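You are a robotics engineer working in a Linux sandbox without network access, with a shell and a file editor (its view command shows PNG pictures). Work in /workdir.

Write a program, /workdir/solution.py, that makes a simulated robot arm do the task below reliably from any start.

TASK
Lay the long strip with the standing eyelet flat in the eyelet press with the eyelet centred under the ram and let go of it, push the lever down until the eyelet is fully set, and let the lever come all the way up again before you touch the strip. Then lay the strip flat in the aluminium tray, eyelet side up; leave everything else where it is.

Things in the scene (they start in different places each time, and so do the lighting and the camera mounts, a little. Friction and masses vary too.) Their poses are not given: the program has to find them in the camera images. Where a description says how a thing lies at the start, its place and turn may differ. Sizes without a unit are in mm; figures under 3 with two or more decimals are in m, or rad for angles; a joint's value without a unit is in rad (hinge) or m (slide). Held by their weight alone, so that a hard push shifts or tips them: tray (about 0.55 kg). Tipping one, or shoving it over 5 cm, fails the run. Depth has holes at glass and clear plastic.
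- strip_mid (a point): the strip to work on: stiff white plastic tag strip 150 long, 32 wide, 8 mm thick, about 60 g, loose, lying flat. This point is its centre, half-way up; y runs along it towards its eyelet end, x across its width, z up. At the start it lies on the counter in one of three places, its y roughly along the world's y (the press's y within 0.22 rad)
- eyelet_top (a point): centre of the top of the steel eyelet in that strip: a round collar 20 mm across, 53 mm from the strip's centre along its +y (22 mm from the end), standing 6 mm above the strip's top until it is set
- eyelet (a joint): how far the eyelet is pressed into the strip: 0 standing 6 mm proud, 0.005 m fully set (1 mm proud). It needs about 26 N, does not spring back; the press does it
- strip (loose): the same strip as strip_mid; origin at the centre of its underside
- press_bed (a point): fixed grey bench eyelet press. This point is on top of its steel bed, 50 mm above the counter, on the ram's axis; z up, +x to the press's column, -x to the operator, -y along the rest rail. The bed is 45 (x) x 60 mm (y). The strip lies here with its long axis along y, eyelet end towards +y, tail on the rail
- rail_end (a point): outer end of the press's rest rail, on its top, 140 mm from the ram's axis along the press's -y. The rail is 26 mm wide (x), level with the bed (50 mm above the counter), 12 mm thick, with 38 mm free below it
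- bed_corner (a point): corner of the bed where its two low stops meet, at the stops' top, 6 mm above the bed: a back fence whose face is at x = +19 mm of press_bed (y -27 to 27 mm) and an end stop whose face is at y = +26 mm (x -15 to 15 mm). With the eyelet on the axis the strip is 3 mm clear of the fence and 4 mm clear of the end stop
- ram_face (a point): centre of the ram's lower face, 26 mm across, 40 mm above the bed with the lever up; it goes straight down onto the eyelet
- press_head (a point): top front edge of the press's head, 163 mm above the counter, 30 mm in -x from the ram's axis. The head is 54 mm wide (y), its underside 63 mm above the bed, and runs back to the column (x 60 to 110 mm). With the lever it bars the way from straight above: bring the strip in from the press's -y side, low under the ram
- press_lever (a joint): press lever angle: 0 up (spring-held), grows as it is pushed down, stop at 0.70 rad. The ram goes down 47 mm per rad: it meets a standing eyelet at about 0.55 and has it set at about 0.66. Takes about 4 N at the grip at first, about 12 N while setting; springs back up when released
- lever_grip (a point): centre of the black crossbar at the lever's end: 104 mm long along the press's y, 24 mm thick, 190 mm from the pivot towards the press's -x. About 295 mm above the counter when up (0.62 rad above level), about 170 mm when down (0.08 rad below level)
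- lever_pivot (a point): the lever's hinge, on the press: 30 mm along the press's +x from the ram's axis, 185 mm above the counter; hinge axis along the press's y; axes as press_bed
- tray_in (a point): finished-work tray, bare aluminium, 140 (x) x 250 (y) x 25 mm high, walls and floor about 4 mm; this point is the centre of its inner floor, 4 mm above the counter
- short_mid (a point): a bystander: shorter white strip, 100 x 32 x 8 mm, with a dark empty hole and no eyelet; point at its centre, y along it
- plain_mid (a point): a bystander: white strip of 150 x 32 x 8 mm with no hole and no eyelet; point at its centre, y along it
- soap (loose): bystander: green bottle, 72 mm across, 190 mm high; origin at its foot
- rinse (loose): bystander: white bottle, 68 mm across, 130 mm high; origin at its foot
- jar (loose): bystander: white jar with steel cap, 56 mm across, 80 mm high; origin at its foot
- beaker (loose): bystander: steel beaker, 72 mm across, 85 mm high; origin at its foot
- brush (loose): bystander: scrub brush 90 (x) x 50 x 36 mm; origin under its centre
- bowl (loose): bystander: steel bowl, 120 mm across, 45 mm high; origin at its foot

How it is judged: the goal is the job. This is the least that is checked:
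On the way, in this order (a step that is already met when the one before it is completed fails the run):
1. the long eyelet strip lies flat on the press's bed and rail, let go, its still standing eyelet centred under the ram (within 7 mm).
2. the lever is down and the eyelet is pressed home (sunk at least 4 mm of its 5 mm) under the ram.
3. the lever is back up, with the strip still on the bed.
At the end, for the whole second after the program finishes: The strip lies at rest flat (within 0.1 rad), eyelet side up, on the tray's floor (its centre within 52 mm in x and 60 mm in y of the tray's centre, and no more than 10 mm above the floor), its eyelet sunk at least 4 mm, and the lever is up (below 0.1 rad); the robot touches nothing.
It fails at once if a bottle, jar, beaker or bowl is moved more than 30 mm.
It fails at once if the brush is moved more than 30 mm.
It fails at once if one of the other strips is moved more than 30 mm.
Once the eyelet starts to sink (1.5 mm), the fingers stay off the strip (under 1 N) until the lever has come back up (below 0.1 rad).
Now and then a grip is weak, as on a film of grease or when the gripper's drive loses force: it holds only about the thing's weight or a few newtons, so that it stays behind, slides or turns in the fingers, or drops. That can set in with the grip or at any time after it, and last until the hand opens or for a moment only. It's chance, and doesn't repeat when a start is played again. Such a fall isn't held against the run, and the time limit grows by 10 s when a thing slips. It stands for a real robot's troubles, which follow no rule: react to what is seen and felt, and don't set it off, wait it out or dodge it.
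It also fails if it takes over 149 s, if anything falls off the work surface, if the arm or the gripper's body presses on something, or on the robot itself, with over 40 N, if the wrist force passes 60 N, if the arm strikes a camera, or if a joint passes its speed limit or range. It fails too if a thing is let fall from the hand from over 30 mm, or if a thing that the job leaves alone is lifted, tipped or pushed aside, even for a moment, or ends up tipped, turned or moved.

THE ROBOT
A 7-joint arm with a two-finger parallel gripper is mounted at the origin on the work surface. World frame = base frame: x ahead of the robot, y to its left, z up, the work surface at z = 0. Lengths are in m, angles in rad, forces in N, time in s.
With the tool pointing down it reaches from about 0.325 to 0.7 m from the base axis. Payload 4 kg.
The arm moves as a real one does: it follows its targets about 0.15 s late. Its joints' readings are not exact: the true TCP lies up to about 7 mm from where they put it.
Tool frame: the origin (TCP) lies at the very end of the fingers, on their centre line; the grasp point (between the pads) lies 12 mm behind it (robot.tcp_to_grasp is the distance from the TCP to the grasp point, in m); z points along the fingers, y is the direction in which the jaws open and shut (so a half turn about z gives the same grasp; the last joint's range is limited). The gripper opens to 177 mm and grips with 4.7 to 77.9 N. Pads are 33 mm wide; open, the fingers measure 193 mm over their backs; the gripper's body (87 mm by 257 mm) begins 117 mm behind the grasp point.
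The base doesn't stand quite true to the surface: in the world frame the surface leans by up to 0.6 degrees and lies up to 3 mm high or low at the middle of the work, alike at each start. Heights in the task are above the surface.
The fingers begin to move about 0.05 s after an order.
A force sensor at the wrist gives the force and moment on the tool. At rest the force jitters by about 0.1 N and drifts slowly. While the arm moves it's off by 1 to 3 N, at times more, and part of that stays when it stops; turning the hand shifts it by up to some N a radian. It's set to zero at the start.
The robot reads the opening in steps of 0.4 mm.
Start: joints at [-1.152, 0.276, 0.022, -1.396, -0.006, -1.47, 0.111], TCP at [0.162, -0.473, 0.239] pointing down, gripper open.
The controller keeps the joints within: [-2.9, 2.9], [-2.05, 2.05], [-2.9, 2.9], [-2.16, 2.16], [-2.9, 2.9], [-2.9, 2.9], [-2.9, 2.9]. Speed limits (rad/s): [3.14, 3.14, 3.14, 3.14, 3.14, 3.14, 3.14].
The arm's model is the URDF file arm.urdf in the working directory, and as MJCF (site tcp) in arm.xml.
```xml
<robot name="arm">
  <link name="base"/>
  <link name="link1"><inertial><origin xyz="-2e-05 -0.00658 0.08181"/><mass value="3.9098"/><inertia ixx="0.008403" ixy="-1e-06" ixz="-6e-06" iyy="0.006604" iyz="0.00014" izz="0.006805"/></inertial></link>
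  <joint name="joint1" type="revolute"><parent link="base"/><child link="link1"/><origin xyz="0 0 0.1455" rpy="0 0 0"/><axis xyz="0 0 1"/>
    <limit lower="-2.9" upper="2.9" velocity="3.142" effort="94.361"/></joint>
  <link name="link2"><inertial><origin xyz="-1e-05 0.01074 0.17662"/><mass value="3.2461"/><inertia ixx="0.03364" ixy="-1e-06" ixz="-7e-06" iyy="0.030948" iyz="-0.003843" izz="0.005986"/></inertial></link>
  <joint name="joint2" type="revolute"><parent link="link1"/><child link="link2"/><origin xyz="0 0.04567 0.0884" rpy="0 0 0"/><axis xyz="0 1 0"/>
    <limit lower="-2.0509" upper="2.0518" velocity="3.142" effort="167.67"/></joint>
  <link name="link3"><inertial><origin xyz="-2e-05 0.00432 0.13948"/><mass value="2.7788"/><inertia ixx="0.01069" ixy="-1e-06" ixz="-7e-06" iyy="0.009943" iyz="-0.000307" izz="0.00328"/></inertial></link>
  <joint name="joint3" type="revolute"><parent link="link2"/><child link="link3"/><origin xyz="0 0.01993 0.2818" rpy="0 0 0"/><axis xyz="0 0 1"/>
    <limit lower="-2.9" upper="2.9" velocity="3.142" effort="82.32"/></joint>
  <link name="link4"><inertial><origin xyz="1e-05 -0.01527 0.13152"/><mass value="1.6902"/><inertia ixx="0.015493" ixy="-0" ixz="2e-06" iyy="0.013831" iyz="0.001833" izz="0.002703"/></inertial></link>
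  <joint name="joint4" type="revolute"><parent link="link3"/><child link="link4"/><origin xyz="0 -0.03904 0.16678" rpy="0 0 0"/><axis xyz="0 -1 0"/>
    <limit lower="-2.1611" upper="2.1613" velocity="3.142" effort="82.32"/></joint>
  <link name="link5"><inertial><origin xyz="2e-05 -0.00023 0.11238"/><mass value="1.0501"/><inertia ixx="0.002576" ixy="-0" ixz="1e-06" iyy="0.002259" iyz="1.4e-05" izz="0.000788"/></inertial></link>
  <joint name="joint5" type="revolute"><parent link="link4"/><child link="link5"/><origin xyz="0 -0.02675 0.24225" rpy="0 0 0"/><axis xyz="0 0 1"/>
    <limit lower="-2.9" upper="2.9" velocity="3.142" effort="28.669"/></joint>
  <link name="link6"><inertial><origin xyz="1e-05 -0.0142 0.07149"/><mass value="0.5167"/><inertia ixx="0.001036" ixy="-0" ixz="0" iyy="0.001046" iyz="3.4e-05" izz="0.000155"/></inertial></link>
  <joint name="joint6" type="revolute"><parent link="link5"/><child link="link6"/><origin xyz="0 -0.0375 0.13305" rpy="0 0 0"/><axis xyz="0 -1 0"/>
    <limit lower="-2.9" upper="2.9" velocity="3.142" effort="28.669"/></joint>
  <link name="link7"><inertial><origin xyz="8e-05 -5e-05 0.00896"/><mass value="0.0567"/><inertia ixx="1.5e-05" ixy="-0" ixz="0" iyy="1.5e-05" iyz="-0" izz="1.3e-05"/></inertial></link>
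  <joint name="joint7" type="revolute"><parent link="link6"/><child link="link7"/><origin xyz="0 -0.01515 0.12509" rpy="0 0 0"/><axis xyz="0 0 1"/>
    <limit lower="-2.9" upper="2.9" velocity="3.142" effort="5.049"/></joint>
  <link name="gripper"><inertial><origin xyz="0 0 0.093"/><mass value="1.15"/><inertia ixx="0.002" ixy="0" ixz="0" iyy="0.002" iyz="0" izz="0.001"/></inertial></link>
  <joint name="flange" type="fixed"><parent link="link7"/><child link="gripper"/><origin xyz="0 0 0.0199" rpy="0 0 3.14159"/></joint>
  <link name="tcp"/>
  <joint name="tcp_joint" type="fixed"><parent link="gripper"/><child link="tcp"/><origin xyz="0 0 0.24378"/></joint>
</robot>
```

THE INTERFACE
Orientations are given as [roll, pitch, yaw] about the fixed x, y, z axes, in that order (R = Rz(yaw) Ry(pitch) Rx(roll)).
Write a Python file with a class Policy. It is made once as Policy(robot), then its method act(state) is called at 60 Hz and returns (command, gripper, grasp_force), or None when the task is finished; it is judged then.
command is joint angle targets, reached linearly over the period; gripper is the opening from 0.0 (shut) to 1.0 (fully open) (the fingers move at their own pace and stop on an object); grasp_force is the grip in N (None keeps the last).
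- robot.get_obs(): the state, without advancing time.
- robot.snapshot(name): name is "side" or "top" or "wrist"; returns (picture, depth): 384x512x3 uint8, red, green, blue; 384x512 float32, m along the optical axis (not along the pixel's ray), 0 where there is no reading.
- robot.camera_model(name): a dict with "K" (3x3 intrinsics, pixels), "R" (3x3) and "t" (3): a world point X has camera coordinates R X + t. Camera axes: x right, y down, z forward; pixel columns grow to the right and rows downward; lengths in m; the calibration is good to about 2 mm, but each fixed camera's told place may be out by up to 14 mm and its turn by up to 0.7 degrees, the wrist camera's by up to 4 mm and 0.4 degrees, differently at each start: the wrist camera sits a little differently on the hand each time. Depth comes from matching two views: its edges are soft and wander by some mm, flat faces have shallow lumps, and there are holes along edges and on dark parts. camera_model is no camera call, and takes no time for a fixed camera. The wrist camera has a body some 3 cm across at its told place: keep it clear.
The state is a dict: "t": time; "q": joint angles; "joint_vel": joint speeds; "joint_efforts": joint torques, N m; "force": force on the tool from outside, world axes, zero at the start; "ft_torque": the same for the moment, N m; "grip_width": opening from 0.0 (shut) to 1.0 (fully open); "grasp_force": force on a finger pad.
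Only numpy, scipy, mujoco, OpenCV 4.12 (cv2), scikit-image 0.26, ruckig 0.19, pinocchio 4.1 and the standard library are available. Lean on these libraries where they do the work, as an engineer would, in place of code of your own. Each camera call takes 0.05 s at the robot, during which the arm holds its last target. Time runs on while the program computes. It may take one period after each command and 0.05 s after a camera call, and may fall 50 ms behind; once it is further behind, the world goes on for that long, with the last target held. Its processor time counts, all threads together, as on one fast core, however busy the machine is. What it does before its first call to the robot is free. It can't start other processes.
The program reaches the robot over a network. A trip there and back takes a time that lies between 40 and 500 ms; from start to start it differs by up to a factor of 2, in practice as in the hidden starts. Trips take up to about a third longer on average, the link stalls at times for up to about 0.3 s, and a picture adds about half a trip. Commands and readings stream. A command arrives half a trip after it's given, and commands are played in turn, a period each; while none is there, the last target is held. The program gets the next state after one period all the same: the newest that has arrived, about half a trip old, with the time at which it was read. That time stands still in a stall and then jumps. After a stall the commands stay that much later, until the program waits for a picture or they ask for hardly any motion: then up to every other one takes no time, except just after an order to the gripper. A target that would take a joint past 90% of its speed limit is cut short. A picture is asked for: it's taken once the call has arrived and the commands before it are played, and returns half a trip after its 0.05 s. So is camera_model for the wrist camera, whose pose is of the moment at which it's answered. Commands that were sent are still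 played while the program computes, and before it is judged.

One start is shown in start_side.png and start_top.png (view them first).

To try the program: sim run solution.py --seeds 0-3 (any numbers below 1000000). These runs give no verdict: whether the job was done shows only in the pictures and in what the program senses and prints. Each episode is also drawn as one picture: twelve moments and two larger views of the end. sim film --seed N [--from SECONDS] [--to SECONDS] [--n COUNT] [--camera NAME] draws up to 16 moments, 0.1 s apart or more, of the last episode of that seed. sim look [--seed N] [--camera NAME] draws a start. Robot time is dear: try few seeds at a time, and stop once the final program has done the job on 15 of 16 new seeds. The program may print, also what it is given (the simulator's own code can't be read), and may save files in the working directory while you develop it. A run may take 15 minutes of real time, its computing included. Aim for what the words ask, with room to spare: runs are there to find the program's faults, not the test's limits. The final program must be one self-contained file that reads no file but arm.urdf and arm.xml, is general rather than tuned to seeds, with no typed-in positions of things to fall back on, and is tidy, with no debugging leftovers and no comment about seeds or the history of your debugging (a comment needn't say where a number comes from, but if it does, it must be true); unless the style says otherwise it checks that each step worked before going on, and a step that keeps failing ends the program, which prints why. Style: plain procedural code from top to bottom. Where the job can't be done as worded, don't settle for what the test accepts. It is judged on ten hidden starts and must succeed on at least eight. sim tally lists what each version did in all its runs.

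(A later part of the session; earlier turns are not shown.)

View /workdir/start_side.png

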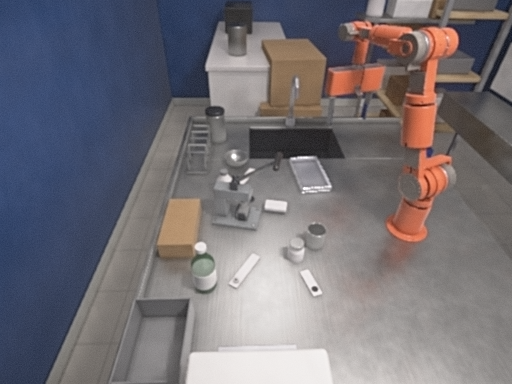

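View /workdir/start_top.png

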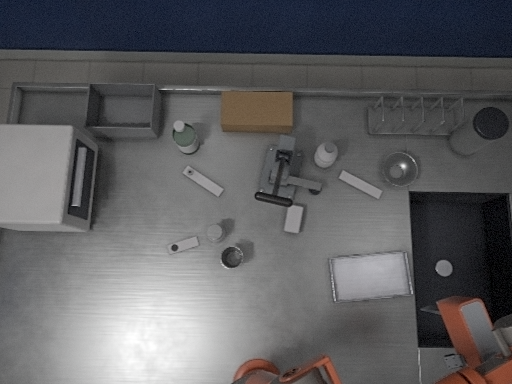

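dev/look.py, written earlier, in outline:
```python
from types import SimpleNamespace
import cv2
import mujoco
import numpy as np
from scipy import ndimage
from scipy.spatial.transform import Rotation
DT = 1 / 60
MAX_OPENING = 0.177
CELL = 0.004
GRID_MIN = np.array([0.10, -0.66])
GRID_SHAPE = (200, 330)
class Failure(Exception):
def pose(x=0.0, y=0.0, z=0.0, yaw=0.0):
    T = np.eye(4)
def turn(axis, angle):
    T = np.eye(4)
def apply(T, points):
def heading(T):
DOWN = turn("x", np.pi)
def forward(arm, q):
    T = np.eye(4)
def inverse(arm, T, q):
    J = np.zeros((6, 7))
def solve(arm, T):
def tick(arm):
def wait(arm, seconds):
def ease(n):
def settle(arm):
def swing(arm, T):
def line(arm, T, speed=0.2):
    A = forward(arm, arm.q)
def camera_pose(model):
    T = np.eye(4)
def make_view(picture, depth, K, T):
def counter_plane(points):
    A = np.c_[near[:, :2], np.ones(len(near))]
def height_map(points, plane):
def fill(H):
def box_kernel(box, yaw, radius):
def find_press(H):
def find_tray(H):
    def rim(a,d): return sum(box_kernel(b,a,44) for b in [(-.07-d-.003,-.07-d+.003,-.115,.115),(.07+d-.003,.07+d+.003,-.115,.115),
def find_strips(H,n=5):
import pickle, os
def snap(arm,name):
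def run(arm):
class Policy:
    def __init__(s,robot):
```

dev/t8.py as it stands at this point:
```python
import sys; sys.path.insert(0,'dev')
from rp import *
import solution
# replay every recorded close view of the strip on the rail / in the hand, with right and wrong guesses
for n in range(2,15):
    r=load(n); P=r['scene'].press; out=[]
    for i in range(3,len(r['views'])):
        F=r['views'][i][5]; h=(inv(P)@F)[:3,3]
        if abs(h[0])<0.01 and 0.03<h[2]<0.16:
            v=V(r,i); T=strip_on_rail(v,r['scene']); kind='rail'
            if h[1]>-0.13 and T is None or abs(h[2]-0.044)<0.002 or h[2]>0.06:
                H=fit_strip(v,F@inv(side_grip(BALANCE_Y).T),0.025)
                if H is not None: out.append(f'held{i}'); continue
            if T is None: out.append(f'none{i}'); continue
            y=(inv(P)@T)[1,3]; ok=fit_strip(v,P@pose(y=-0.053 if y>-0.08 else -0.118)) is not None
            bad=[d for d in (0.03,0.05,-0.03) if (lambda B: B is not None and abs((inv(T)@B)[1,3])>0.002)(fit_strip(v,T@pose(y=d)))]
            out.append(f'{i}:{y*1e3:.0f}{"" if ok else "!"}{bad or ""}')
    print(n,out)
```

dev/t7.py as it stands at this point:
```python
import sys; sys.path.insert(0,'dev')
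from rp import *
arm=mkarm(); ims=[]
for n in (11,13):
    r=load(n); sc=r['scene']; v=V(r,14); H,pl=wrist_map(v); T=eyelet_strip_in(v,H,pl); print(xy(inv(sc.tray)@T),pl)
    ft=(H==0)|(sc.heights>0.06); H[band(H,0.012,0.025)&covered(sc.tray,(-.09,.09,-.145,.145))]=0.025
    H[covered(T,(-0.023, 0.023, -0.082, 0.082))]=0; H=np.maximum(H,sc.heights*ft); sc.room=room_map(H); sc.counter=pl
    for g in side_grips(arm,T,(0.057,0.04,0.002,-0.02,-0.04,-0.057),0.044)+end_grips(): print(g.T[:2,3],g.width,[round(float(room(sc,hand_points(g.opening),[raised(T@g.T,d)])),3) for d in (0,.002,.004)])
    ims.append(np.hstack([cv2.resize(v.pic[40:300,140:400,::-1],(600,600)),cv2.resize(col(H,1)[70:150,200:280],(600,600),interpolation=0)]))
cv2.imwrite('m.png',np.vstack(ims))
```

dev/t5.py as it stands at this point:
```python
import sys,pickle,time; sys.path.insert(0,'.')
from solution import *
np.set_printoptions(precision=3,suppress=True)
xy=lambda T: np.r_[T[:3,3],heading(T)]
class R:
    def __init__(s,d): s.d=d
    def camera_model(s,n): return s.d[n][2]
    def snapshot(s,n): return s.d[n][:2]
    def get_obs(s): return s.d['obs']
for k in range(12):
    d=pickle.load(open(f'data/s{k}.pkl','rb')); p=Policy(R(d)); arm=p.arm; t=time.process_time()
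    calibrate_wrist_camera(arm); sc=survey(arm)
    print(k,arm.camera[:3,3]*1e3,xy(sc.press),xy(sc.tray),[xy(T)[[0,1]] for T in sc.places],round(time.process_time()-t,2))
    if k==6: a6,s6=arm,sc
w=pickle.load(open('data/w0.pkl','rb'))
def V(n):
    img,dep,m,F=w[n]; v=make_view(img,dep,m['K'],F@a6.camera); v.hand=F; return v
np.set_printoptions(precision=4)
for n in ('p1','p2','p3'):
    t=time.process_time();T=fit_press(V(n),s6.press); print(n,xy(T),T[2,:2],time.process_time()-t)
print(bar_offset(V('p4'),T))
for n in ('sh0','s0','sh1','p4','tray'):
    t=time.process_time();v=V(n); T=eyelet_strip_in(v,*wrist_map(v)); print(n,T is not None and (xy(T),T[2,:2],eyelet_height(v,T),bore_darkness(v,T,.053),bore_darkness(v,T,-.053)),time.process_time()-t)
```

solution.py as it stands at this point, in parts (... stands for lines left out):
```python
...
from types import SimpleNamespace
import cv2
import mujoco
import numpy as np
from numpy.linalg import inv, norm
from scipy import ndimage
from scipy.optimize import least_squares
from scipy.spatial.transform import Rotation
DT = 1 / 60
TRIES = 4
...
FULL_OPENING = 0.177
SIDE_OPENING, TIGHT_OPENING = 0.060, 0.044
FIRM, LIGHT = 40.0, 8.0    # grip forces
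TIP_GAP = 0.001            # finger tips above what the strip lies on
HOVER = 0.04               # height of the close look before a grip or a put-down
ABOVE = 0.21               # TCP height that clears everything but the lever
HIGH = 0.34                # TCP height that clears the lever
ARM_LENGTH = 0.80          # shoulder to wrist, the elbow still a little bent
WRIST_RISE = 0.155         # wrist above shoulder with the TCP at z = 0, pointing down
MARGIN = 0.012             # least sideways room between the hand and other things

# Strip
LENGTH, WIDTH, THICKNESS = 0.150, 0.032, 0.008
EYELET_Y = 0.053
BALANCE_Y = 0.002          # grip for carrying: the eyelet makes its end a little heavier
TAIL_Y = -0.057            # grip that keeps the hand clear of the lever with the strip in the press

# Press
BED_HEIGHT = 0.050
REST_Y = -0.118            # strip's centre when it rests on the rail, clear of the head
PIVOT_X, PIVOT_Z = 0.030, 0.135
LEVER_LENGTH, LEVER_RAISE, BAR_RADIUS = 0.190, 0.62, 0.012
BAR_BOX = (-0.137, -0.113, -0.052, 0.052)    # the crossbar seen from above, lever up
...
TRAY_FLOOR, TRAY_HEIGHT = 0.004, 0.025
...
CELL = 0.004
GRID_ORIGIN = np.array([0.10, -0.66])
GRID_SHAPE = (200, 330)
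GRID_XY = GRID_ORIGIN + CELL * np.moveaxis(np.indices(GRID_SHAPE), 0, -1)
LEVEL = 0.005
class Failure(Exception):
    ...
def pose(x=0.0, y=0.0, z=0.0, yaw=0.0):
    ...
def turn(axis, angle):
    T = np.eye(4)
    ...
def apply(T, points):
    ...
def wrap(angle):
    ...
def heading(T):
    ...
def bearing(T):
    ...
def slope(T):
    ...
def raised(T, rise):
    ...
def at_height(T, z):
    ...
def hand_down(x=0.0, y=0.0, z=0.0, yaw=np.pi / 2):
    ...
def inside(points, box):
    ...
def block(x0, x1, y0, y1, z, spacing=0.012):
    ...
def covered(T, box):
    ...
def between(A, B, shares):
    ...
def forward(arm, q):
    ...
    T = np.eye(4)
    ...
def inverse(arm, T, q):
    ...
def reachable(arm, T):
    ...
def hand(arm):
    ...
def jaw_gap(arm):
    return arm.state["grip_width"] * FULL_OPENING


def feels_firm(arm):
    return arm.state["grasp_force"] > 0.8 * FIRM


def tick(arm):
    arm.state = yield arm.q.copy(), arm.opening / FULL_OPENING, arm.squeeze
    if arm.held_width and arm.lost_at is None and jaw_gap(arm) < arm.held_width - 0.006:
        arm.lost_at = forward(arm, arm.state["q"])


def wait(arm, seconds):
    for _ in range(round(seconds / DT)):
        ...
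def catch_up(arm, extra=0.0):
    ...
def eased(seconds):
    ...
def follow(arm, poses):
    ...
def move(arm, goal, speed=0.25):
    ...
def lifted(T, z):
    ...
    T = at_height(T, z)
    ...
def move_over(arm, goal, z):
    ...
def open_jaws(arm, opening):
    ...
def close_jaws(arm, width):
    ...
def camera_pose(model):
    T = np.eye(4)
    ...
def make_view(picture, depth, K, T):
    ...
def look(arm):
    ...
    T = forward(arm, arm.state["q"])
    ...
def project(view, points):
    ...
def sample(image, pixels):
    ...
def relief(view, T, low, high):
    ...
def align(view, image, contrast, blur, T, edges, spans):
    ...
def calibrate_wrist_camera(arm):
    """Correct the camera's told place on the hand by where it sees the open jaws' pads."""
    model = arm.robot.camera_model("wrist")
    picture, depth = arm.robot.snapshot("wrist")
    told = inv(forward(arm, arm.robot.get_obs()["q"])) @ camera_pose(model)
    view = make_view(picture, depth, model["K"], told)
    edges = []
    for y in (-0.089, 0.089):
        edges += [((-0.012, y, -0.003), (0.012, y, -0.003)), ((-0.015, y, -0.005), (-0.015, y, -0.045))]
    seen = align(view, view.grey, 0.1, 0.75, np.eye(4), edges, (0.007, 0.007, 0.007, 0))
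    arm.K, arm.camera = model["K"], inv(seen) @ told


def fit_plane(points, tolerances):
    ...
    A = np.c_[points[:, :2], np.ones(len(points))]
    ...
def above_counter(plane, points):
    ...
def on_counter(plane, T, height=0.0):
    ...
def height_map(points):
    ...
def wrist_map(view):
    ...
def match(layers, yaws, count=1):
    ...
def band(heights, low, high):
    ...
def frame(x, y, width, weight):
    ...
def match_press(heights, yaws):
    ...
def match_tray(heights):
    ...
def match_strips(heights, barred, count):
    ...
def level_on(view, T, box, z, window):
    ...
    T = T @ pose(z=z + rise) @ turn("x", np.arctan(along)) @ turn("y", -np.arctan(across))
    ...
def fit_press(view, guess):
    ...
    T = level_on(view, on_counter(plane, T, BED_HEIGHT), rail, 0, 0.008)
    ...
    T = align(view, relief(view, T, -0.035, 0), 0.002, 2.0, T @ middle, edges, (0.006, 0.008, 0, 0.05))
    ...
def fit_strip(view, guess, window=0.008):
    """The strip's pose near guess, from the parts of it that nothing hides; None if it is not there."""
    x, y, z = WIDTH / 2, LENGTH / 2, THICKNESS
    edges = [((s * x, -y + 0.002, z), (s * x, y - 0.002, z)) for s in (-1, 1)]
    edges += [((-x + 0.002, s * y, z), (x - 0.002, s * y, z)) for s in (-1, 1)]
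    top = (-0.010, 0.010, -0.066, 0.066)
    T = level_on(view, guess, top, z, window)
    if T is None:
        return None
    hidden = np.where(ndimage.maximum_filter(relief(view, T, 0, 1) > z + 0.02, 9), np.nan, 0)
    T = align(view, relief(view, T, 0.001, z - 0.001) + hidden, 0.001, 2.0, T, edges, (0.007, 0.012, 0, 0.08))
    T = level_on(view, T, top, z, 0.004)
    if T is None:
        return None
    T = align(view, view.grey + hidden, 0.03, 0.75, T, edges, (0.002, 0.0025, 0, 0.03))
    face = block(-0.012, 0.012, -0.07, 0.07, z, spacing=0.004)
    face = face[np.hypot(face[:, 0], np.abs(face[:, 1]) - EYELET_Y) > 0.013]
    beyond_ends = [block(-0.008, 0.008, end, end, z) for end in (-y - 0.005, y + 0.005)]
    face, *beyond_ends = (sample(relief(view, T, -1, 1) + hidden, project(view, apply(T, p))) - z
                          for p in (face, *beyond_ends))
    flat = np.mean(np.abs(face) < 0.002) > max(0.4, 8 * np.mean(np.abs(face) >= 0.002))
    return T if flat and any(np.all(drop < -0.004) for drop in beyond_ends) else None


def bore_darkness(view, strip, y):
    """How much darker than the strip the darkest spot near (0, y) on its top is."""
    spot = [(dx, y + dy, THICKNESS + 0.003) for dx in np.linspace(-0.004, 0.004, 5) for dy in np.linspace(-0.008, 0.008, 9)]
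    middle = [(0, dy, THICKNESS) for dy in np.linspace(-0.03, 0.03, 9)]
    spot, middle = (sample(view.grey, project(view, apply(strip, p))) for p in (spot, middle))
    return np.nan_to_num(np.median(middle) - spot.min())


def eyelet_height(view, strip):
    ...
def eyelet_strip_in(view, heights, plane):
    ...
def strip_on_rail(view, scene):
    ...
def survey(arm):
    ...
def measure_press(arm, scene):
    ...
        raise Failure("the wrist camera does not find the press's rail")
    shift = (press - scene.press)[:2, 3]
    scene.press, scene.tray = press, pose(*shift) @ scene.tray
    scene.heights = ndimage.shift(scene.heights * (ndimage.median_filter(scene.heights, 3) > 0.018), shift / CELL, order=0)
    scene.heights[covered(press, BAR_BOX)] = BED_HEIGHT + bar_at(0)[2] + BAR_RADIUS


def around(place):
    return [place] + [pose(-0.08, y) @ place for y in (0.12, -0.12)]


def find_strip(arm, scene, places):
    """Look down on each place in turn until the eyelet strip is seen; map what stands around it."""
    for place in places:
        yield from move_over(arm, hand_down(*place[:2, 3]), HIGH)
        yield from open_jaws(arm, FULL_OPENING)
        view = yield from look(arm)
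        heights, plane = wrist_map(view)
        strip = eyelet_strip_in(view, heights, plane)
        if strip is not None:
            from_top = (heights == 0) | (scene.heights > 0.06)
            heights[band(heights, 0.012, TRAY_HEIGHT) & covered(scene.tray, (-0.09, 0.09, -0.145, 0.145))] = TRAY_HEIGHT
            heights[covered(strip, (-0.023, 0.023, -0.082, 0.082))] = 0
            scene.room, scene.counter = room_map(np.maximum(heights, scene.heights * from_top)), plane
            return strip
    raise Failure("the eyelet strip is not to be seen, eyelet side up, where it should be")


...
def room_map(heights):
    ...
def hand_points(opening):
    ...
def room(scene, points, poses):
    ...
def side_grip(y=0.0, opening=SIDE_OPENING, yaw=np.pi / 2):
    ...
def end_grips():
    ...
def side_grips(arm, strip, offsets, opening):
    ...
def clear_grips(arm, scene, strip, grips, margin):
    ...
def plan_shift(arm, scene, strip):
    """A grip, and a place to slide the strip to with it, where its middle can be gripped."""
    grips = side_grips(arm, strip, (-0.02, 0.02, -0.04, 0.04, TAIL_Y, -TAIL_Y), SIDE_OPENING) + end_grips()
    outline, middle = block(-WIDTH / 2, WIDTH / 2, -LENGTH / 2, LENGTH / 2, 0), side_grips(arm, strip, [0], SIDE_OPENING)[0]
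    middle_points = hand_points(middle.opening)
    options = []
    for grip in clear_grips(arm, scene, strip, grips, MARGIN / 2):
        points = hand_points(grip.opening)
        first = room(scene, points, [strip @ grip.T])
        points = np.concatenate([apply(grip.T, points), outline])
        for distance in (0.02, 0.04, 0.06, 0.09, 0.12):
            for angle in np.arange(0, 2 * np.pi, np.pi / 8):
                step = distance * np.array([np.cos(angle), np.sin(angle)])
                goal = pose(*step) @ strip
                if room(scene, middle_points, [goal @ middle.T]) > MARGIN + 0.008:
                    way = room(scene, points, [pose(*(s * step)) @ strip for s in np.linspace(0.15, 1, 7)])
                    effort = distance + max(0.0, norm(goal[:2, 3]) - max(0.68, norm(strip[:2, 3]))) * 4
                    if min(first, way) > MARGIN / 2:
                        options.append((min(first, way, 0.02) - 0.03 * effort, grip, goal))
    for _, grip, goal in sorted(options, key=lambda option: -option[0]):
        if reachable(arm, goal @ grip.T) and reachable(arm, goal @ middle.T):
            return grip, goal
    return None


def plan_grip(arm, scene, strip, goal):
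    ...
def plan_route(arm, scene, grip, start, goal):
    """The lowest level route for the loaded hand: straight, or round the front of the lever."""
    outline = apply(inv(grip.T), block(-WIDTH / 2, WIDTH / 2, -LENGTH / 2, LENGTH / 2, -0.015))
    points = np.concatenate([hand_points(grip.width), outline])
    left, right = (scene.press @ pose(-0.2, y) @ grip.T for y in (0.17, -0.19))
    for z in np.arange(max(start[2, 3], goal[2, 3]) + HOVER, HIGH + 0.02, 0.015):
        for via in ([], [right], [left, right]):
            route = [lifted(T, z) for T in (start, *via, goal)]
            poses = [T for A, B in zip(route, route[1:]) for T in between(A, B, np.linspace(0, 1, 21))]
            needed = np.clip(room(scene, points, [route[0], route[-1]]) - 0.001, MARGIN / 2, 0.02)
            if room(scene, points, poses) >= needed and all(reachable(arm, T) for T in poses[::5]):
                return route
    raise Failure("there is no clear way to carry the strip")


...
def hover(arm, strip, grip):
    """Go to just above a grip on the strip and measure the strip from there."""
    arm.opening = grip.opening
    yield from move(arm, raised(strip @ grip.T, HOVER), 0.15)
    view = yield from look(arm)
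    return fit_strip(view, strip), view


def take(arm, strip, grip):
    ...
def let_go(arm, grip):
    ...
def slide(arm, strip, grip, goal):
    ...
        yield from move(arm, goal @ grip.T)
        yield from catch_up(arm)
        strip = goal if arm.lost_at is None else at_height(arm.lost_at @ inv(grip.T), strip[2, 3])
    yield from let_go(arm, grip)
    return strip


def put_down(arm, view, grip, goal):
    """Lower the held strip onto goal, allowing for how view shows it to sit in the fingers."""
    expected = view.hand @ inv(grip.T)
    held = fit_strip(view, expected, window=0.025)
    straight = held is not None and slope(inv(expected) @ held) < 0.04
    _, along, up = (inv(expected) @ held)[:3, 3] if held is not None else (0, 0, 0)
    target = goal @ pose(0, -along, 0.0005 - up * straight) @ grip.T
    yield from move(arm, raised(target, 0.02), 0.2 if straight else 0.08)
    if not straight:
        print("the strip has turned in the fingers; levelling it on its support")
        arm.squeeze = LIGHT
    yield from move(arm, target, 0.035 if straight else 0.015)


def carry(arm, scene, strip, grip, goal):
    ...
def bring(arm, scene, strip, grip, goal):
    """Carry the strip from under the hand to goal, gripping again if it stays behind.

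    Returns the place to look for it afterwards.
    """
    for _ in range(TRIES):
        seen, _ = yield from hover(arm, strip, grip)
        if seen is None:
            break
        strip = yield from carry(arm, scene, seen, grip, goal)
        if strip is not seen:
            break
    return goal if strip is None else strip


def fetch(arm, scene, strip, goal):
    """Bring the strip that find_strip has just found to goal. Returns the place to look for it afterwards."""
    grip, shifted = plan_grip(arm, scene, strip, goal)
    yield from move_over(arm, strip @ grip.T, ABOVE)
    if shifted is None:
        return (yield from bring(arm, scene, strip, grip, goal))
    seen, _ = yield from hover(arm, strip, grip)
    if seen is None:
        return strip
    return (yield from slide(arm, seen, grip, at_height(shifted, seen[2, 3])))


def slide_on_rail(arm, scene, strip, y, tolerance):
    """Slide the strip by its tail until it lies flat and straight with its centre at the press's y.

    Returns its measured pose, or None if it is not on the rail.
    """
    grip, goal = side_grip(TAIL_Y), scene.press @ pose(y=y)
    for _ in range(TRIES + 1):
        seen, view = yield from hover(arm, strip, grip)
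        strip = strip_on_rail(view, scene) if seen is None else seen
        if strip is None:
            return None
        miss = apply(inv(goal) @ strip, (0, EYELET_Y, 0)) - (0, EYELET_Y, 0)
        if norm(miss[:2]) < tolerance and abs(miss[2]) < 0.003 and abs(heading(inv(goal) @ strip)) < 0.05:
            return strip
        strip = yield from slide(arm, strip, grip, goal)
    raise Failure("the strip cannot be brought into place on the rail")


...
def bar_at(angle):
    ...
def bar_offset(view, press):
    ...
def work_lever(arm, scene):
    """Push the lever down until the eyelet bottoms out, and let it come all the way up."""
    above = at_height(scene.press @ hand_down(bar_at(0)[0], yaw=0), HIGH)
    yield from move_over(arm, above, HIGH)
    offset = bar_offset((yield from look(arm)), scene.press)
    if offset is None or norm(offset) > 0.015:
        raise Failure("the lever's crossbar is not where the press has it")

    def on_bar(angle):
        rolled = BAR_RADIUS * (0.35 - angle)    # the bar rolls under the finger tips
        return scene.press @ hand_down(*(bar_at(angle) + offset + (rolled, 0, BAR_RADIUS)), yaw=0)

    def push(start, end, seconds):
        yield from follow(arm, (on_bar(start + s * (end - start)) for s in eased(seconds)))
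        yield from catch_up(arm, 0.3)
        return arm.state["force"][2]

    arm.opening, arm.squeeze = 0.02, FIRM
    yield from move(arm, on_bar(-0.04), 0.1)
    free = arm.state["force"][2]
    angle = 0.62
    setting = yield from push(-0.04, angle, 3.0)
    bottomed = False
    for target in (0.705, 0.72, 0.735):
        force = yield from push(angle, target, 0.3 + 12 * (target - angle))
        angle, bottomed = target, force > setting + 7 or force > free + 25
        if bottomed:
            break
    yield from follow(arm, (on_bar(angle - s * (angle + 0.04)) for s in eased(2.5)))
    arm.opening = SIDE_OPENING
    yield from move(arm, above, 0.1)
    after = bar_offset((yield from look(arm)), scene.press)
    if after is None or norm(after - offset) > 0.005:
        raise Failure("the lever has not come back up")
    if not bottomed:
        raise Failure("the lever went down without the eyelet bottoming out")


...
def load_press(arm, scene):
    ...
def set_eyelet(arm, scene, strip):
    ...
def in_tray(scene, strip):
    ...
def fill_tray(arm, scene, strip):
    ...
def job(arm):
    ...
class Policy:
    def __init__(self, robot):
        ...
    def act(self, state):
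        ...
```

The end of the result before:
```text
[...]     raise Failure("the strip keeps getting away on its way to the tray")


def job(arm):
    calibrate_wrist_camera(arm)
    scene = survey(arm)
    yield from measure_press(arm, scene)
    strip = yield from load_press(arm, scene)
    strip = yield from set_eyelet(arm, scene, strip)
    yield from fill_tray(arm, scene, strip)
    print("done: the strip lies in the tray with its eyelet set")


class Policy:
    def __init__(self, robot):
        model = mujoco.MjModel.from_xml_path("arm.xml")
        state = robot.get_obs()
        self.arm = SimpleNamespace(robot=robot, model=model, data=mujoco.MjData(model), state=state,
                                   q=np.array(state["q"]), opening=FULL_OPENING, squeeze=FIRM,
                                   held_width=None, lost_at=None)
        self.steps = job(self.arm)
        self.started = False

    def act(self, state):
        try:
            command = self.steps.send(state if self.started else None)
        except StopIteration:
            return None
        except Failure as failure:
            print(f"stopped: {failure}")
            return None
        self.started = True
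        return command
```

```bash
cd /workdir; python - <<'E'
s=open('solution.py').read()
def rep(a,b,n=1):
    global s
    assert s.count(a)==n,(s.count(a),a)
    s=s.replace(a,b)
def cut(a,b,new):
    global s
    i=s.index(a); j=s.index(b,i); s=s[:i]+new+s[j:]
cut("    face = block(-0.012, 0.012, -0.07","def bore_darkness",'''    return T if strip_is_at(view, T, hidden) else None


def strip_is_at(view, T, hidden):
    """Whether the depth shows a flat top of the strip's size at T, and at least one of its ends."""
    above_top = relief(view, T, -1, 1) - THICKNESS + hidden

    def rise(points):
        return sample(above_top, project(view, apply(T, points)))

    def rise_at(y):
        return rise(block(-0.008, 0.008, y, y, THICKNESS))

    face = block(-0.012, 0.012, -0.07, 0.07, THICKNESS, spacing=0.004)
    misfit = np.abs(rise(face[np.hypot(face[:, 0], np.abs(face[:, 1]) - EYELET_Y) > 0.013]))
    flat = np.mean(misfit < 0.002) > max(0.4, 8 * np.mean(misfit >= 0.002))
    ends = [np.all(rise_at(s * (LENGTH / 2 + 0.005)) < -0.004) and np.all(rise_at(s * (LENGTH / 2 - 0.005)) > -0.004)
            for s in (-1, 1)]
    return flat and any(ends)


''')
cut("def put_down","def fetch",'''def lower(arm, view, grip, goal):
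    """Lower the held strip onto goal, allowing for how view shows it to sit in the fingers."""
    expected = view.hand @ inv(grip.T)
    held = fit_strip(view, expected, window=0.025)
    straight = held is not None and slope(inv(expected) @ held) < 0.04
    _, along, up = (inv(expected) @ held)[:3, 3] if held is not None else (0, 0, 0)
    target = goal @ pose(0, -along, 0.0005 - up * straight) @ grip.T
    yield from move(arm, raised(target, 0.02), 0.2 if straight else 0.08)
    yield from catch_up(arm)
    if arm.lost_at is not None:
        return
    if not straight:
        print("the strip may have turned in the fingers; letting its support level it")
        arm.squeeze = LIGHT
    yield from move(arm, target, 0.035 if straight else 0.015)


def on_tray_floor(view, tray):
    points = apply(inv(tray), view.points)
    floor = inside(points, (-0.05, 0.05, -0.08, 0.08)) & (np.abs(points[:, 2]) < 0.012)
    if floor.sum() < 1000:
        raise Failure("the tray's floor is not under the hand")
    return raised(tray, np.median(points[floor, 2]))


def carry(arm, scene, strip, grip, goal):
    """Pick the strip up and lay it at goal.

    Returns where it should be now: goal, strip if it stayed behind, or else where it fell from.
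    """
    route = plan_route(arm, scene, grip, strip @ grip.T, goal @ grip.T)
    if not (yield from take(arm, strip, grip)):
        return strip
    yield from move(arm, raised(hand(arm), 0.02), 0.06)
    yield from catch_up(arm)
    if arm.lost_at is None and not feels_firm(arm):
        print("the grip has weakened; setting the strip back")
        yield from move(arm, strip @ grip.T, 0.04)
        yield from let_go(arm, grip)
        return strip
    for T in route:
        if arm.lost_at is None:
            yield from move(arm, T)
    if arm.lost_at is None:
        view = yield from look(arm)
        yield from tick(arm)
        if arm.lost_at is None:
            yield from lower(arm, view, grip, on_tray_floor(view, goal) if goal is scene.tray else goal)
    if arm.lost_at is None:
        yield from let_go(arm, grip)
        return goal
    print("lost hold of the strip")
    yield from open_jaws(arm, grip.opening)
    return strip if norm((arm.lost_at - strip)[:3, 3]) < 0.025 else arm.lost_at


def bring(arm, scene, strip, grip, goal):
    """Carry the strip from under the hand to goal, again if it stays behind. Returns where it should be now."""
    for _ in range(TRIES):
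        measured = yield from hover(arm, strip, grip)
        if measured is None:
            break
        strip = yield from carry(arm, scene, measured, grip, goal)
        if strip is not measured:
            break
    return strip


''')
rep('''    view = yield from look(arm)
    return fit_strip(view, strip), view
''','''    return fit_strip((yield from look(arm)), strip)
''')
rep('''    """Bring the strip that find_strip has just found to goal. Returns the place to look for it afterwards."""''','''    """Bring the strip just found to goal, or at least out of a tight spot. Returns where it should be now."""''')
rep('''    seen, _ = yield from hover(arm, strip, grip)
    if seen is None:
        return strip
    return (yield from slide(arm, seen, grip, at_height(shifted, seen[2, 3])))
''','''    measured = yield from hover(arm, strip, grip)
    if measured is None:
        return strip
    return (yield from slide(arm, measured, grip, at_height(shifted, measured[2, 3])))
''')
rep('''        seen, view = yield from hover(arm, strip, grip)
        strip = strip_on_rail(view, scene) if seen is None else seen
''','''        strip = yield from hover(arm, strip, grip)
        if strip is None:
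            strip = strip_on_rail(arm.view, scene)
''')
rep('''    outline, middle = block(-WIDTH / 2, WIDTH / 2, -LENGTH / 2, LENGTH / 2, 0), side_grips(arm, strip, [0], SIDE_OPENING)[0]
''','''    outline = block(*STRIP_BOX, 0)
    middle = side_grips(arm, strip, [0], SIDE_OPENING)[0]
''')
rep("block(-WIDTH / 2, WIDTH / 2, -LENGTH / 2, LENGTH / 2, -0.015)","block(*STRIP_BOX, -0.015)")
rep("EYELET_Y = 0.053\n","STRIP_BOX = (-WIDTH / 2, WIDTH / 2, -LENGTH / 2, LENGTH / 2)\nEYELET_Y = 0.053\n")
rep("# grip for carrying: the eyelet makes its end a little heavier","# grip for carrying, a little towards the steel eyelet")
rep('''def tick(arm):
''','''def tick(arm):
    """Send one command and take in the new state, noting where the jaws close past what they held."""
''')
rep('''    edges = []
    for y in (-0.089, 0.089):
''','''    edges = []
    for y in (-0.089, 0.089):    # each pad's tip and far side, in the tool's frame
''')
rep('''    bottomed = False
    for target in (0.705, 0.72, 0.735):
''','''    bottomed = False
    for target in (0.705, 0.72, 0.735):    # the arm gives by some mm, so the lever lags these angles
''')
rep('''def around(place):
''','''def around(place):
    """Places to look at for a strip that fell from here."""
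''')
open('solution.py','w').write(s)
s=open('dev/rec_tail.py').read()
open('dev/rec_tail.py','w').write(s)
E
python dev/t8.py; python dev/t7.py | grep -v 0.032; python dev/t5.py | tail -5 | cut -c1-80; awk 'length>120{print FILENAME": "FNR": "length}' solution.py; sed -n '/^def wrist_map/,/^def plan_shift/p' solution.py
```

```text
2 ['6:-118', '7:-53', '10:-53', '11:-118', '12:-118']
3 ['held7', '8:-118', '9:-52', '12:-53', '13:-118', '14:-118']
4 ['held7', '8:-118', '9:-53', '12:-53', '13:-118', '14:-118']
5 ['held5', '6:-118', '7:-53', '10:-54', '11:-117', '12:-118', '13:-119']
6 ['held5', '6:-117', '7:-54', '10:-54', '11:-118', '12:-118']
7 ['held7', '8:-118', '9:-54', '12:-54', '13:-118', '14:-119']
8 ['held5', '6:-118', '7:-53', '10:-53', '11:-118', '12:-118']
9 ['held7', '8:-117', '9:-53', '12:-54', '13:-118', '14:-119']
10 ['none5']
11 ['held5', '6:-117', '7:-53', '10:-53', '11:-118', '12:-118']
12 []
13 ['held5', '6:-118', '7:-52', '10:-53', '11:-118', '12:-119']
14 ['held7', '8:-118', '9:-53', '12:-53', '13:-118', '14:-119']
[34.036 74.023 17.818 -0.206 -0.     0.16 ] [-0.01   -0.0057  0.0084]
[45.607 76.849 17.884 -0.047  0.001  0.17 ] [-0.0101 -0.0059  0.0084]
[0. 0.] 0.15 [0.0, 0.0, 0.0]
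[0. 0.] 0.15 [0.0, 0.0, 0.0]
sh0 (array([ 0.654 ,  0.2313,  0.0012, -0.0422]), array([ 0.    , -0.0049]), np.
s0 (array([ 0.6545,  0.2321,  0.002 , -0.0408]), array([-0.    , -0.0073]), np.f
sh1 (array([ 0.655 ,  0.2317,  0.0014, -0.0382]), array([-0.    , -0.0015]), np.
p4 (array([ 0.6521,  0.2349,  0.0005, -0.0413]), array([-0.    ,  0.0005]), np.f
tray False 1.0835553589999982
solution.py: 522: 124
solution.py: 580: 128
solution.py: 597: 123
solution.py: 968: 121
def wrist_map(view):
    """Height map of a wrist view, without the hand and the smeared depth around it."""
    on_hand = relief(view, view.hand, -1, 1) < 0.005
    return height_map(view.points[~ndimage.maximum_filter(on_hand, 17)[view.good]])


def match(layers, yaws, count=1):
    """Best poses for a template: layers of (map, [(box, weight), ...]) whose box means are summed."""
    radius = int(max(np.hypot(max(map(abs, box[:2])), max(map(abs, box[2:])))
                     for _, boxes in layers for box, _ in boxes) / CELL) + 1
    gx, gy = CELL * np.mgrid[-radius:radius + 1, -radius:radius + 1].astype(np.float32)
    score, best_yaw = np.full(GRID_SHAPE, -np.inf), np.zeros(GRID_SHAPE)
    for yaw in yaws:
        x, y = np.cos(yaw) * gx + np.sin(yaw) * gy, np.cos(yaw) * gy - np.sin(yaw) * gx
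        total = 0
        for image, boxes in layers:
            kernel = 0
            for (x0, x1, y0, y1), weight in boxes:
                cover = (np.clip(np.minimum(x - x0, x1 - x) / CELL + 0.5, 0, 1)
                         * np.clip(np.minimum(y - y0, y1 - y) / CELL + 0.5, 0, 1))
                kernel = kernel + weight * cover / cover.sum()
            total = total + cv2.filter2D(image.astype(np.float32), -1, kernel, borderType=cv2.BORDER_CONSTANT)
        best_yaw[total > score] = yaw
        score = np.maximum(score, total)
    found = []
    for _ in range(count):
        cell = np.unravel_index(score.argmax(), GRID_SHAPE)
        T = pose(*GRID_XY[cell], 0, best_yaw[cell])
        found.append((T, score[cell]))
        score[covered(T, (-0.03, 0.03, -0.11, 0.11))] = -np.inf
    return found


def band(heights, low, high):
    return (heights > low) & (heights < high)


def frame(x, y, width, weight):
    """Four boxes of this width along the sides of the rectangle with corners at (+-x, +-y)."""
    w = width / 2
    return ([((s * x - w, s * x + w, -y, y), weight * y / (x + y) / 2) for s in (-1, 1)]
            + [((-x, x, s * y - w, s * y + w), weight * x / (x + y) / 2) for s in (-1, 1)])


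# ---------------------------------------------------------------- finding things

def match_press(heights, yaws):
    rail = [((-0.013, 0.013, -0.14, -0.03), 1.0), ((-0.03, -0.018, -0.14, -0.04), -0.3),
            ((0.018, 0.03, -0.14, -0.04), -0.3), ((-0.013, 0.013, -0.16, -0.142), -0.4)]
    layers = [(band(heights, 0.04, 0.06), rail),
              (band(heights, 0.15, 0.23), [((-0.03, 0.11, -0.027, 0.027), 1.0)]),
              (band(heights, 0.27, 0.32), [(BAR_BOX, 1.0)])]
    return match(layers, yaws)[0]


def match_tray(heights):
    low = np.clip(heights, 0, 0.014) * (heights < 0.03)
    rim = frame(0.068, 0.123, 0.006, 1.0) + frame(0.082, 0.137, 0.006, -0.5) + frame(0.054, 0.109, 0.006, -0.5)
    return match([(low, rim)], np.arange(-0.6, 0.61, 0.04))[0]


def match_strips(heights, barred, count):
    """Ridges of a long strip's size, away from the barred cells."""
    boxes = [((-0.014, 0.014, -0.073, 0.073), 1.0)] + frame(0.026, 0.085, 0.012, -1.0)
    layers = [(np.clip(heights, -0.003, 0.011), boxes), (barred, [((-0.02, 0.02, -0.078, 0.078), -0.03)])]
    return match(layers, np.arange(-np.pi / 2, np.pi / 2, 0.08), count)


def level_on(view, T, box, z, window):
    """Pose T moved and tilted so that its plane at z lies on the points seen inside box."""
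    points = apply(inv(T), view.points) - (0, 0, z)
    points = points[inside(points, box) & (np.abs(points[:, 2]) < window)]
    if len(points) < 100:
        return None
    across, along, rise = fit_plane(points, (window, window / 2, 0.003, 0.002))
    T = T @ pose(z=z + rise) @ turn("x", np.arctan(along)) @ turn("y", -np.arctan(across))
    if abs(T[2, 0]) < 0.12:    # too narrow to tell so small a roll from the depth's lumps
        T = T @ turn("y", np.arcsin(T[2, 0]))
    return T @ pose(z=-z)


def fit_press(view, guess):
    heights, plane = wrist_map(view)
    heights[norm(GRID_XY - apply(guess, (0, -0.08, 0))[:2], axis=-1) > 0.13] = 0
    T, score = match_press(heights * (heights < 0.1), heading(guess) + np.arange(-0.12, 0.13, 0.02))
    rail = (-0.009, 0.009, -0.132, -0.03)
    T = level_on(view, on_counter(plane, T, BED_HEIGHT), rail, 0, 0.008)
    if score < 0.6 or T is None:
        return None
    middle = pose(y=-0.085)
    edges = [((x, -0.053, 0), (x, 0.051, 0)) for x in (-0.013, 0.013)] + [((-0.012, -0.055, 0), (0.012, -0.055, 0))]
    T = align(view, relief(view, T, -0.035, 0), 0.002, 2.0, T @ middle, edges, (0.006, 0.008, 0, 0.05))
    edges += [((s * 0.014, 0.055, 0), (s * 0.022, 0.055, 0)) for s in (-1, 1)]
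    return align(view, view.grey, 0.03, 0.75, T, edges, (0.0015, 0.002, 0, 0.015)) @ inv(middle)


def fit_strip(view, guess, window=0.008):
    """The strip's pose near guess, from the parts of it that nothing hides; None if it is not there."""
    x, y, z = WIDTH / 2, LENGTH / 2, THICKNESS
    edges = [((s * x, -y + 0.002, z), (s * x, y - 0.002, z)) for s in (-1, 1)]
    edges += [((-x + 0.002, s * y, z), (x - 0.002, s * y, z)) for s in (-1, 1)]
    top = (-0.010, 0.010, -0.066, 0.066)
    T = level_on(view, guess, top, z, window)
    if T is None:
        return None
    hidden = np.where(ndimage.maximum_filter(relief(view, T, 0, 1) > z + 0.02, 9), np.nan, 0)
    T = align(view, relief(view, T, 0.001, z - 0.001) + hidden, 0.001, 2.0, T, edges, (0.007, 0.012, 0, 0.08))
    T = level_on(view, T, top, z, 0.004)
    if T is None:
        return None
    T = align(view, view.grey + hidden, 0.03, 0.75, T, edges, (0.002, 0.0025, 0, 0.03))
    return T if strip_is_at(view, T, hidden) else None


def strip_is_at(view, T, hidden):
    """Whether the depth shows a flat top of the strip's size at T, and at least one of its ends."""
    above_top = relief(view, T, -1, 1) - THICKNESS + hidden

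    def rise(points):
        return sample(above_top, project(view, apply(T, points)))

    def rise_at(y):
        return rise(block(-0.008, 0.008, y, y, THICKNESS))

    face = block(-0.012, 0.012, -0.07, 0.07, THICKNESS, spacing=0.004)
    misfit = np.abs(rise(face[np.hypot(face[:, 0], np.abs(face[:, 1]) - EYELET_Y) > 0.013]))
    flat = np.mean(misfit < 0.002) > max(0.4, 8 * np.mean(misfit >= 0.002))
    ends = [np.all(rise_at(s * (LENGTH / 2 + 0.005)) < -0.004) and np.all(rise_at(s * (LENGTH / 2 - 0.005)) > -0.004)
            for s in (-1, 1)]
    return flat and any(ends)


def bore_darkness(view, strip, y):
    """How much darker than the strip the darkest spot near (0, y) on its top is."""
    spot = [(dx, y + dy, THICKNESS + 0.003) for dx in np.linspace(-0.004, 0.004, 5) for dy in np.linspace(-0.008, 0.008, 9)]
    middle = [(0, dy, THICKNESS) for dy in np.linspace(-0.03, 0.03, 9)]
    spot, middle = (sample(view.grey, project(view, apply(strip, p))) for p in (spot, middle))
    return np.nan_to_num(np.median(middle) - spot.min())


def eyelet_height(view, strip):
    """Height of the eyelet's collar above the strip's top."""
    points = apply(inv(strip), view.points) - (0, EYELET_Y, THICKNESS)
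    points = points[np.abs(points[:, 2]) < 0.012]
    radius = norm(points[:, :2], axis=1)
    collar, around = points[radius < 0.007], points[(radius > 0.013) & inside(points, (-0.012, 0.012, -0.03, 0.018))]
    if min(len(collar), len(around)) < 10:
        return np.nan
    return np.median(collar[:, 2]) - np.median(around[:, 2])


def eyelet_strip_in(view, heights, plane):
    """Pose of the long strip with the eyelet, if it is in this wrist view."""
    ground = ndimage.grey_opening(ndimage.median_filter(np.maximum(heights, 0), 3), size=(15, 15))
    for T, score in match_strips(heights - ground, (heights < -0.02) | (heights > 0.14), 4):
        top = heights[covered(T, (-0.01, 0.01, -0.06, 0.06))]
        strip = fit_strip(view, on_counter(plane, T, np.median(top) - THICKNESS), window=0.006 + np.ptp(top) / 2)
        if score < 0.004 or strip is None:
            continue
        ahead, behind = (bore_darkness(view, strip, y) for y in (EYELET_Y, -EYELET_Y))
        if behind > ahead:
            strip = strip @ pose(yaw=np.pi)
        if abs(ahead - behind) > 0.5 and eyelet_height(view, strip) > -0.001:
            return strip
    return None


def strip_on_rail(view, scene):
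    """Pose of the strip, wherever along the rail it lies; None if it is not there."""
    points = apply(inv(scene.press), view.points)
    points = points[inside(points, (-0.02, 0.02, -0.23, -0.03)) & (np.abs(points[:, 2] - THICKNESS) < 0.003)]
    if len(points) < 500:
        return None
    return fit_strip(view, scene.press @ pose(np.median(points[:, 0]), np.percentile(points[:, 1], 1) + LENGTH / 2))


def survey(arm):
    """Rough layout from the top camera."""
    model = arm.robot.camera_model("top")
    view = make_view(*arm.robot.snapshot("top"), model["K"], camera_pose(model))
    heights, plane = height_map(view.points)
    heights[ndimage.maximum_filter(heights > 0.34, 13)] = 0    # only the arm itself is that high
    press, press_score = match_press(heights, np.arange(-0.6, 0.61, 0.04))
    tray, tray_score = match_tray(heights)
    if press_score < 1.3 or tray_score < 0.004:
        raise Failure("the top camera does not show both the press and the tray")
    ranked = []
    barred = (np.abs(heights) > 0.02) | covered(tray, (-0.075, 0.075, -0.13, 0.13))
    for T, score in match_strips(heights, barred, 4):
        T = on_counter(plane, T)
        ranked.append((score + 0.004 * min(0.4, max(bore_darkness(view, T, y) for y in (-EYELET_Y, EYELET_Y))), T))
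    places = [T for _, T in sorted(ranked, key=lambda entry: -entry[0])]
    return SimpleNamespace(press=at_height(press, BED_HEIGHT), tray=at_height(tray, TRAY_FLOOR), places=places, heights=heights)


def measure_press(arm, scene):
    """Measure the press closely, and shift the rough layout to agree with it."""
    viewpoint = scene.press @ hand_down(y=-0.15, z=0.07)
    arm.opening = SIDE_OPENING
    yield from move(arm, at_height(viewpoint, hand(arm)[2, 3]), 0.35)
    yield from move(arm, viewpoint)
    for _ in range(TRIES):
        press = fit_press((yield from look(arm)), scene.press)
        if press is not None:
            break
    else:
        raise Failure("the wrist camera does not find the press's rail")
    shift = (press - scene.press)[:2, 3]
    scene.press, scene.tray = press, pose(*shift) @ scene.tray
    scene.heights = ndimage.shift(scene.heights * (ndimage.median_filter(scene.heights, 3) > 0.018), shift / CELL, order=0)
    scene.heights[covered(press, BAR_BOX)] = BED_HEIGHT + bar_at(0)[2] + BAR_RADIUS


def around(place):
    """Places to look at for a strip that fell from here."""
    return [place] + [pose(-0.08, y) @ place for y in (0.12, -0.12)]


def find_strip(arm, scene, places):
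    """Look down on each place in turn until the eyelet strip is seen; map what stands around it."""
    for place in places:
        yield from move_over(arm, hand_down(*place[:2, 3]), HIGH)
        yield from open_jaws(arm, FULL_OPENING)
        view = yield from look(arm)
        heights, plane = wrist_map(view)
        strip = eyelet_strip_in(view, heights, plane)
        if strip is not None:
            from_top = (heights == 0) | (scene.heights > 0.06)
            heights[band(heights, 0.012, TRAY_HEIGHT) & covered(scene.tray, (-0.09, 0.09, -0.145, 0.145))] = TRAY_HEIGHT
            heights[covered(strip, (-0.023, 0.023, -0.082, 0.082))] = 0
            scene.room, scene.counter = room_map(np.maximum(heights, scene.heights * from_top)), plane
            return strip
    raise Failure("the eyelet strip is not to be seen, eyelet side up, where it should be")


# ---------------------------------------------------------------- keeping clear

def room_map(heights):
    """Per height level and cell, the sideways distance to anything that stands higher."""
    cap = [(band(heights, 0.175, 0.205), [((-0.012, 0.012, -0.012, 0.012), 1.0)]),
           (heights > 0.14, frame(0.04, 0.04, 0.012, -3.0))]
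    soap, score = match(cap, [0.0])[0]
    if score > 0.3:    # only the cap of the clear bottle gives depth
        heights = np.maximum(heights, 0.19 * (norm(GRID_XY - soap[:2, 3], axis=-1) < 0.038))
    return np.array([CELL * cv2.distanceTransform((heights < z + 0.005).astype(np.uint8), cv2.DIST_L2, 5)
                     for z in np.arange(0, 0.33, LEVEL)])


def hand_points(opening):
    """Undersides of the fingers, the gripper's body and the camera, the last two 15 mm too low."""
    y = opening / 2
    finger = np.concatenate([block(-0.017, 0.017, y, y + 0.008, 0), block(-0.017, 0.017, y, y + 0.028, -0.07)])
    return np.concatenate([finger, finger * (1, -1, 1),
                           block(-0.062, 0.044, -0.129, 0.129, -0.114), block(0.044, 0.09, -0.02, 0.02, -0.19)])


def room(scene, points, poses):
    """Least sideways room left for these points over these poses."""
    points = np.concatenate([apply(T, points) for T in poses])
    cells = np.c_[above_counter(scene.counter, points) / LEVEL, (points[:, :2] - GRID_ORIGIN) / CELL + 0.5]
    cells = np.clip(cells, 0, np.array(scene.room.shape) - 1).astype(int)
    return scene.room[tuple(cells.T)].min()


def side_grip(y=0.0, opening=SIDE_OPENING, yaw=np.pi / 2):
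    """A grip across the strip, y from its middle. T is the hand's pose in the strip's frame."""
    return SimpleNamespace(T=hand_down(0, y, TIP_GAP, yaw), width=WIDTH, opening=opening)


def end_grips():
    """The two grips on the strip's ends."""
    return [SimpleNamespace(T=hand_down(0, 0, TIP_GAP, yaw), width=LENGTH, opening=FULL_OPENING) for yaw in (0, np.pi)]


def side_grips(arm, strip, offsets, opening):
    """Grips across the strip, with the camera over the eyelet's end if the last joint allows."""
    yaw = np.pi / 2 if reachable(arm, strip @ side_grip().T) else -np.pi / 2
    return [side_grip(y, opening, yaw) for y in offsets]


def clear_grips(arm, scene, strip, grips, margin):
    return [grip for grip in grips if room(scene, hand_points(grip.opening), [strip @ grip.T]) > margin
            and reachable(arm, strip @ grip.T)]


def plan_shift(arm, scene, strip):
```

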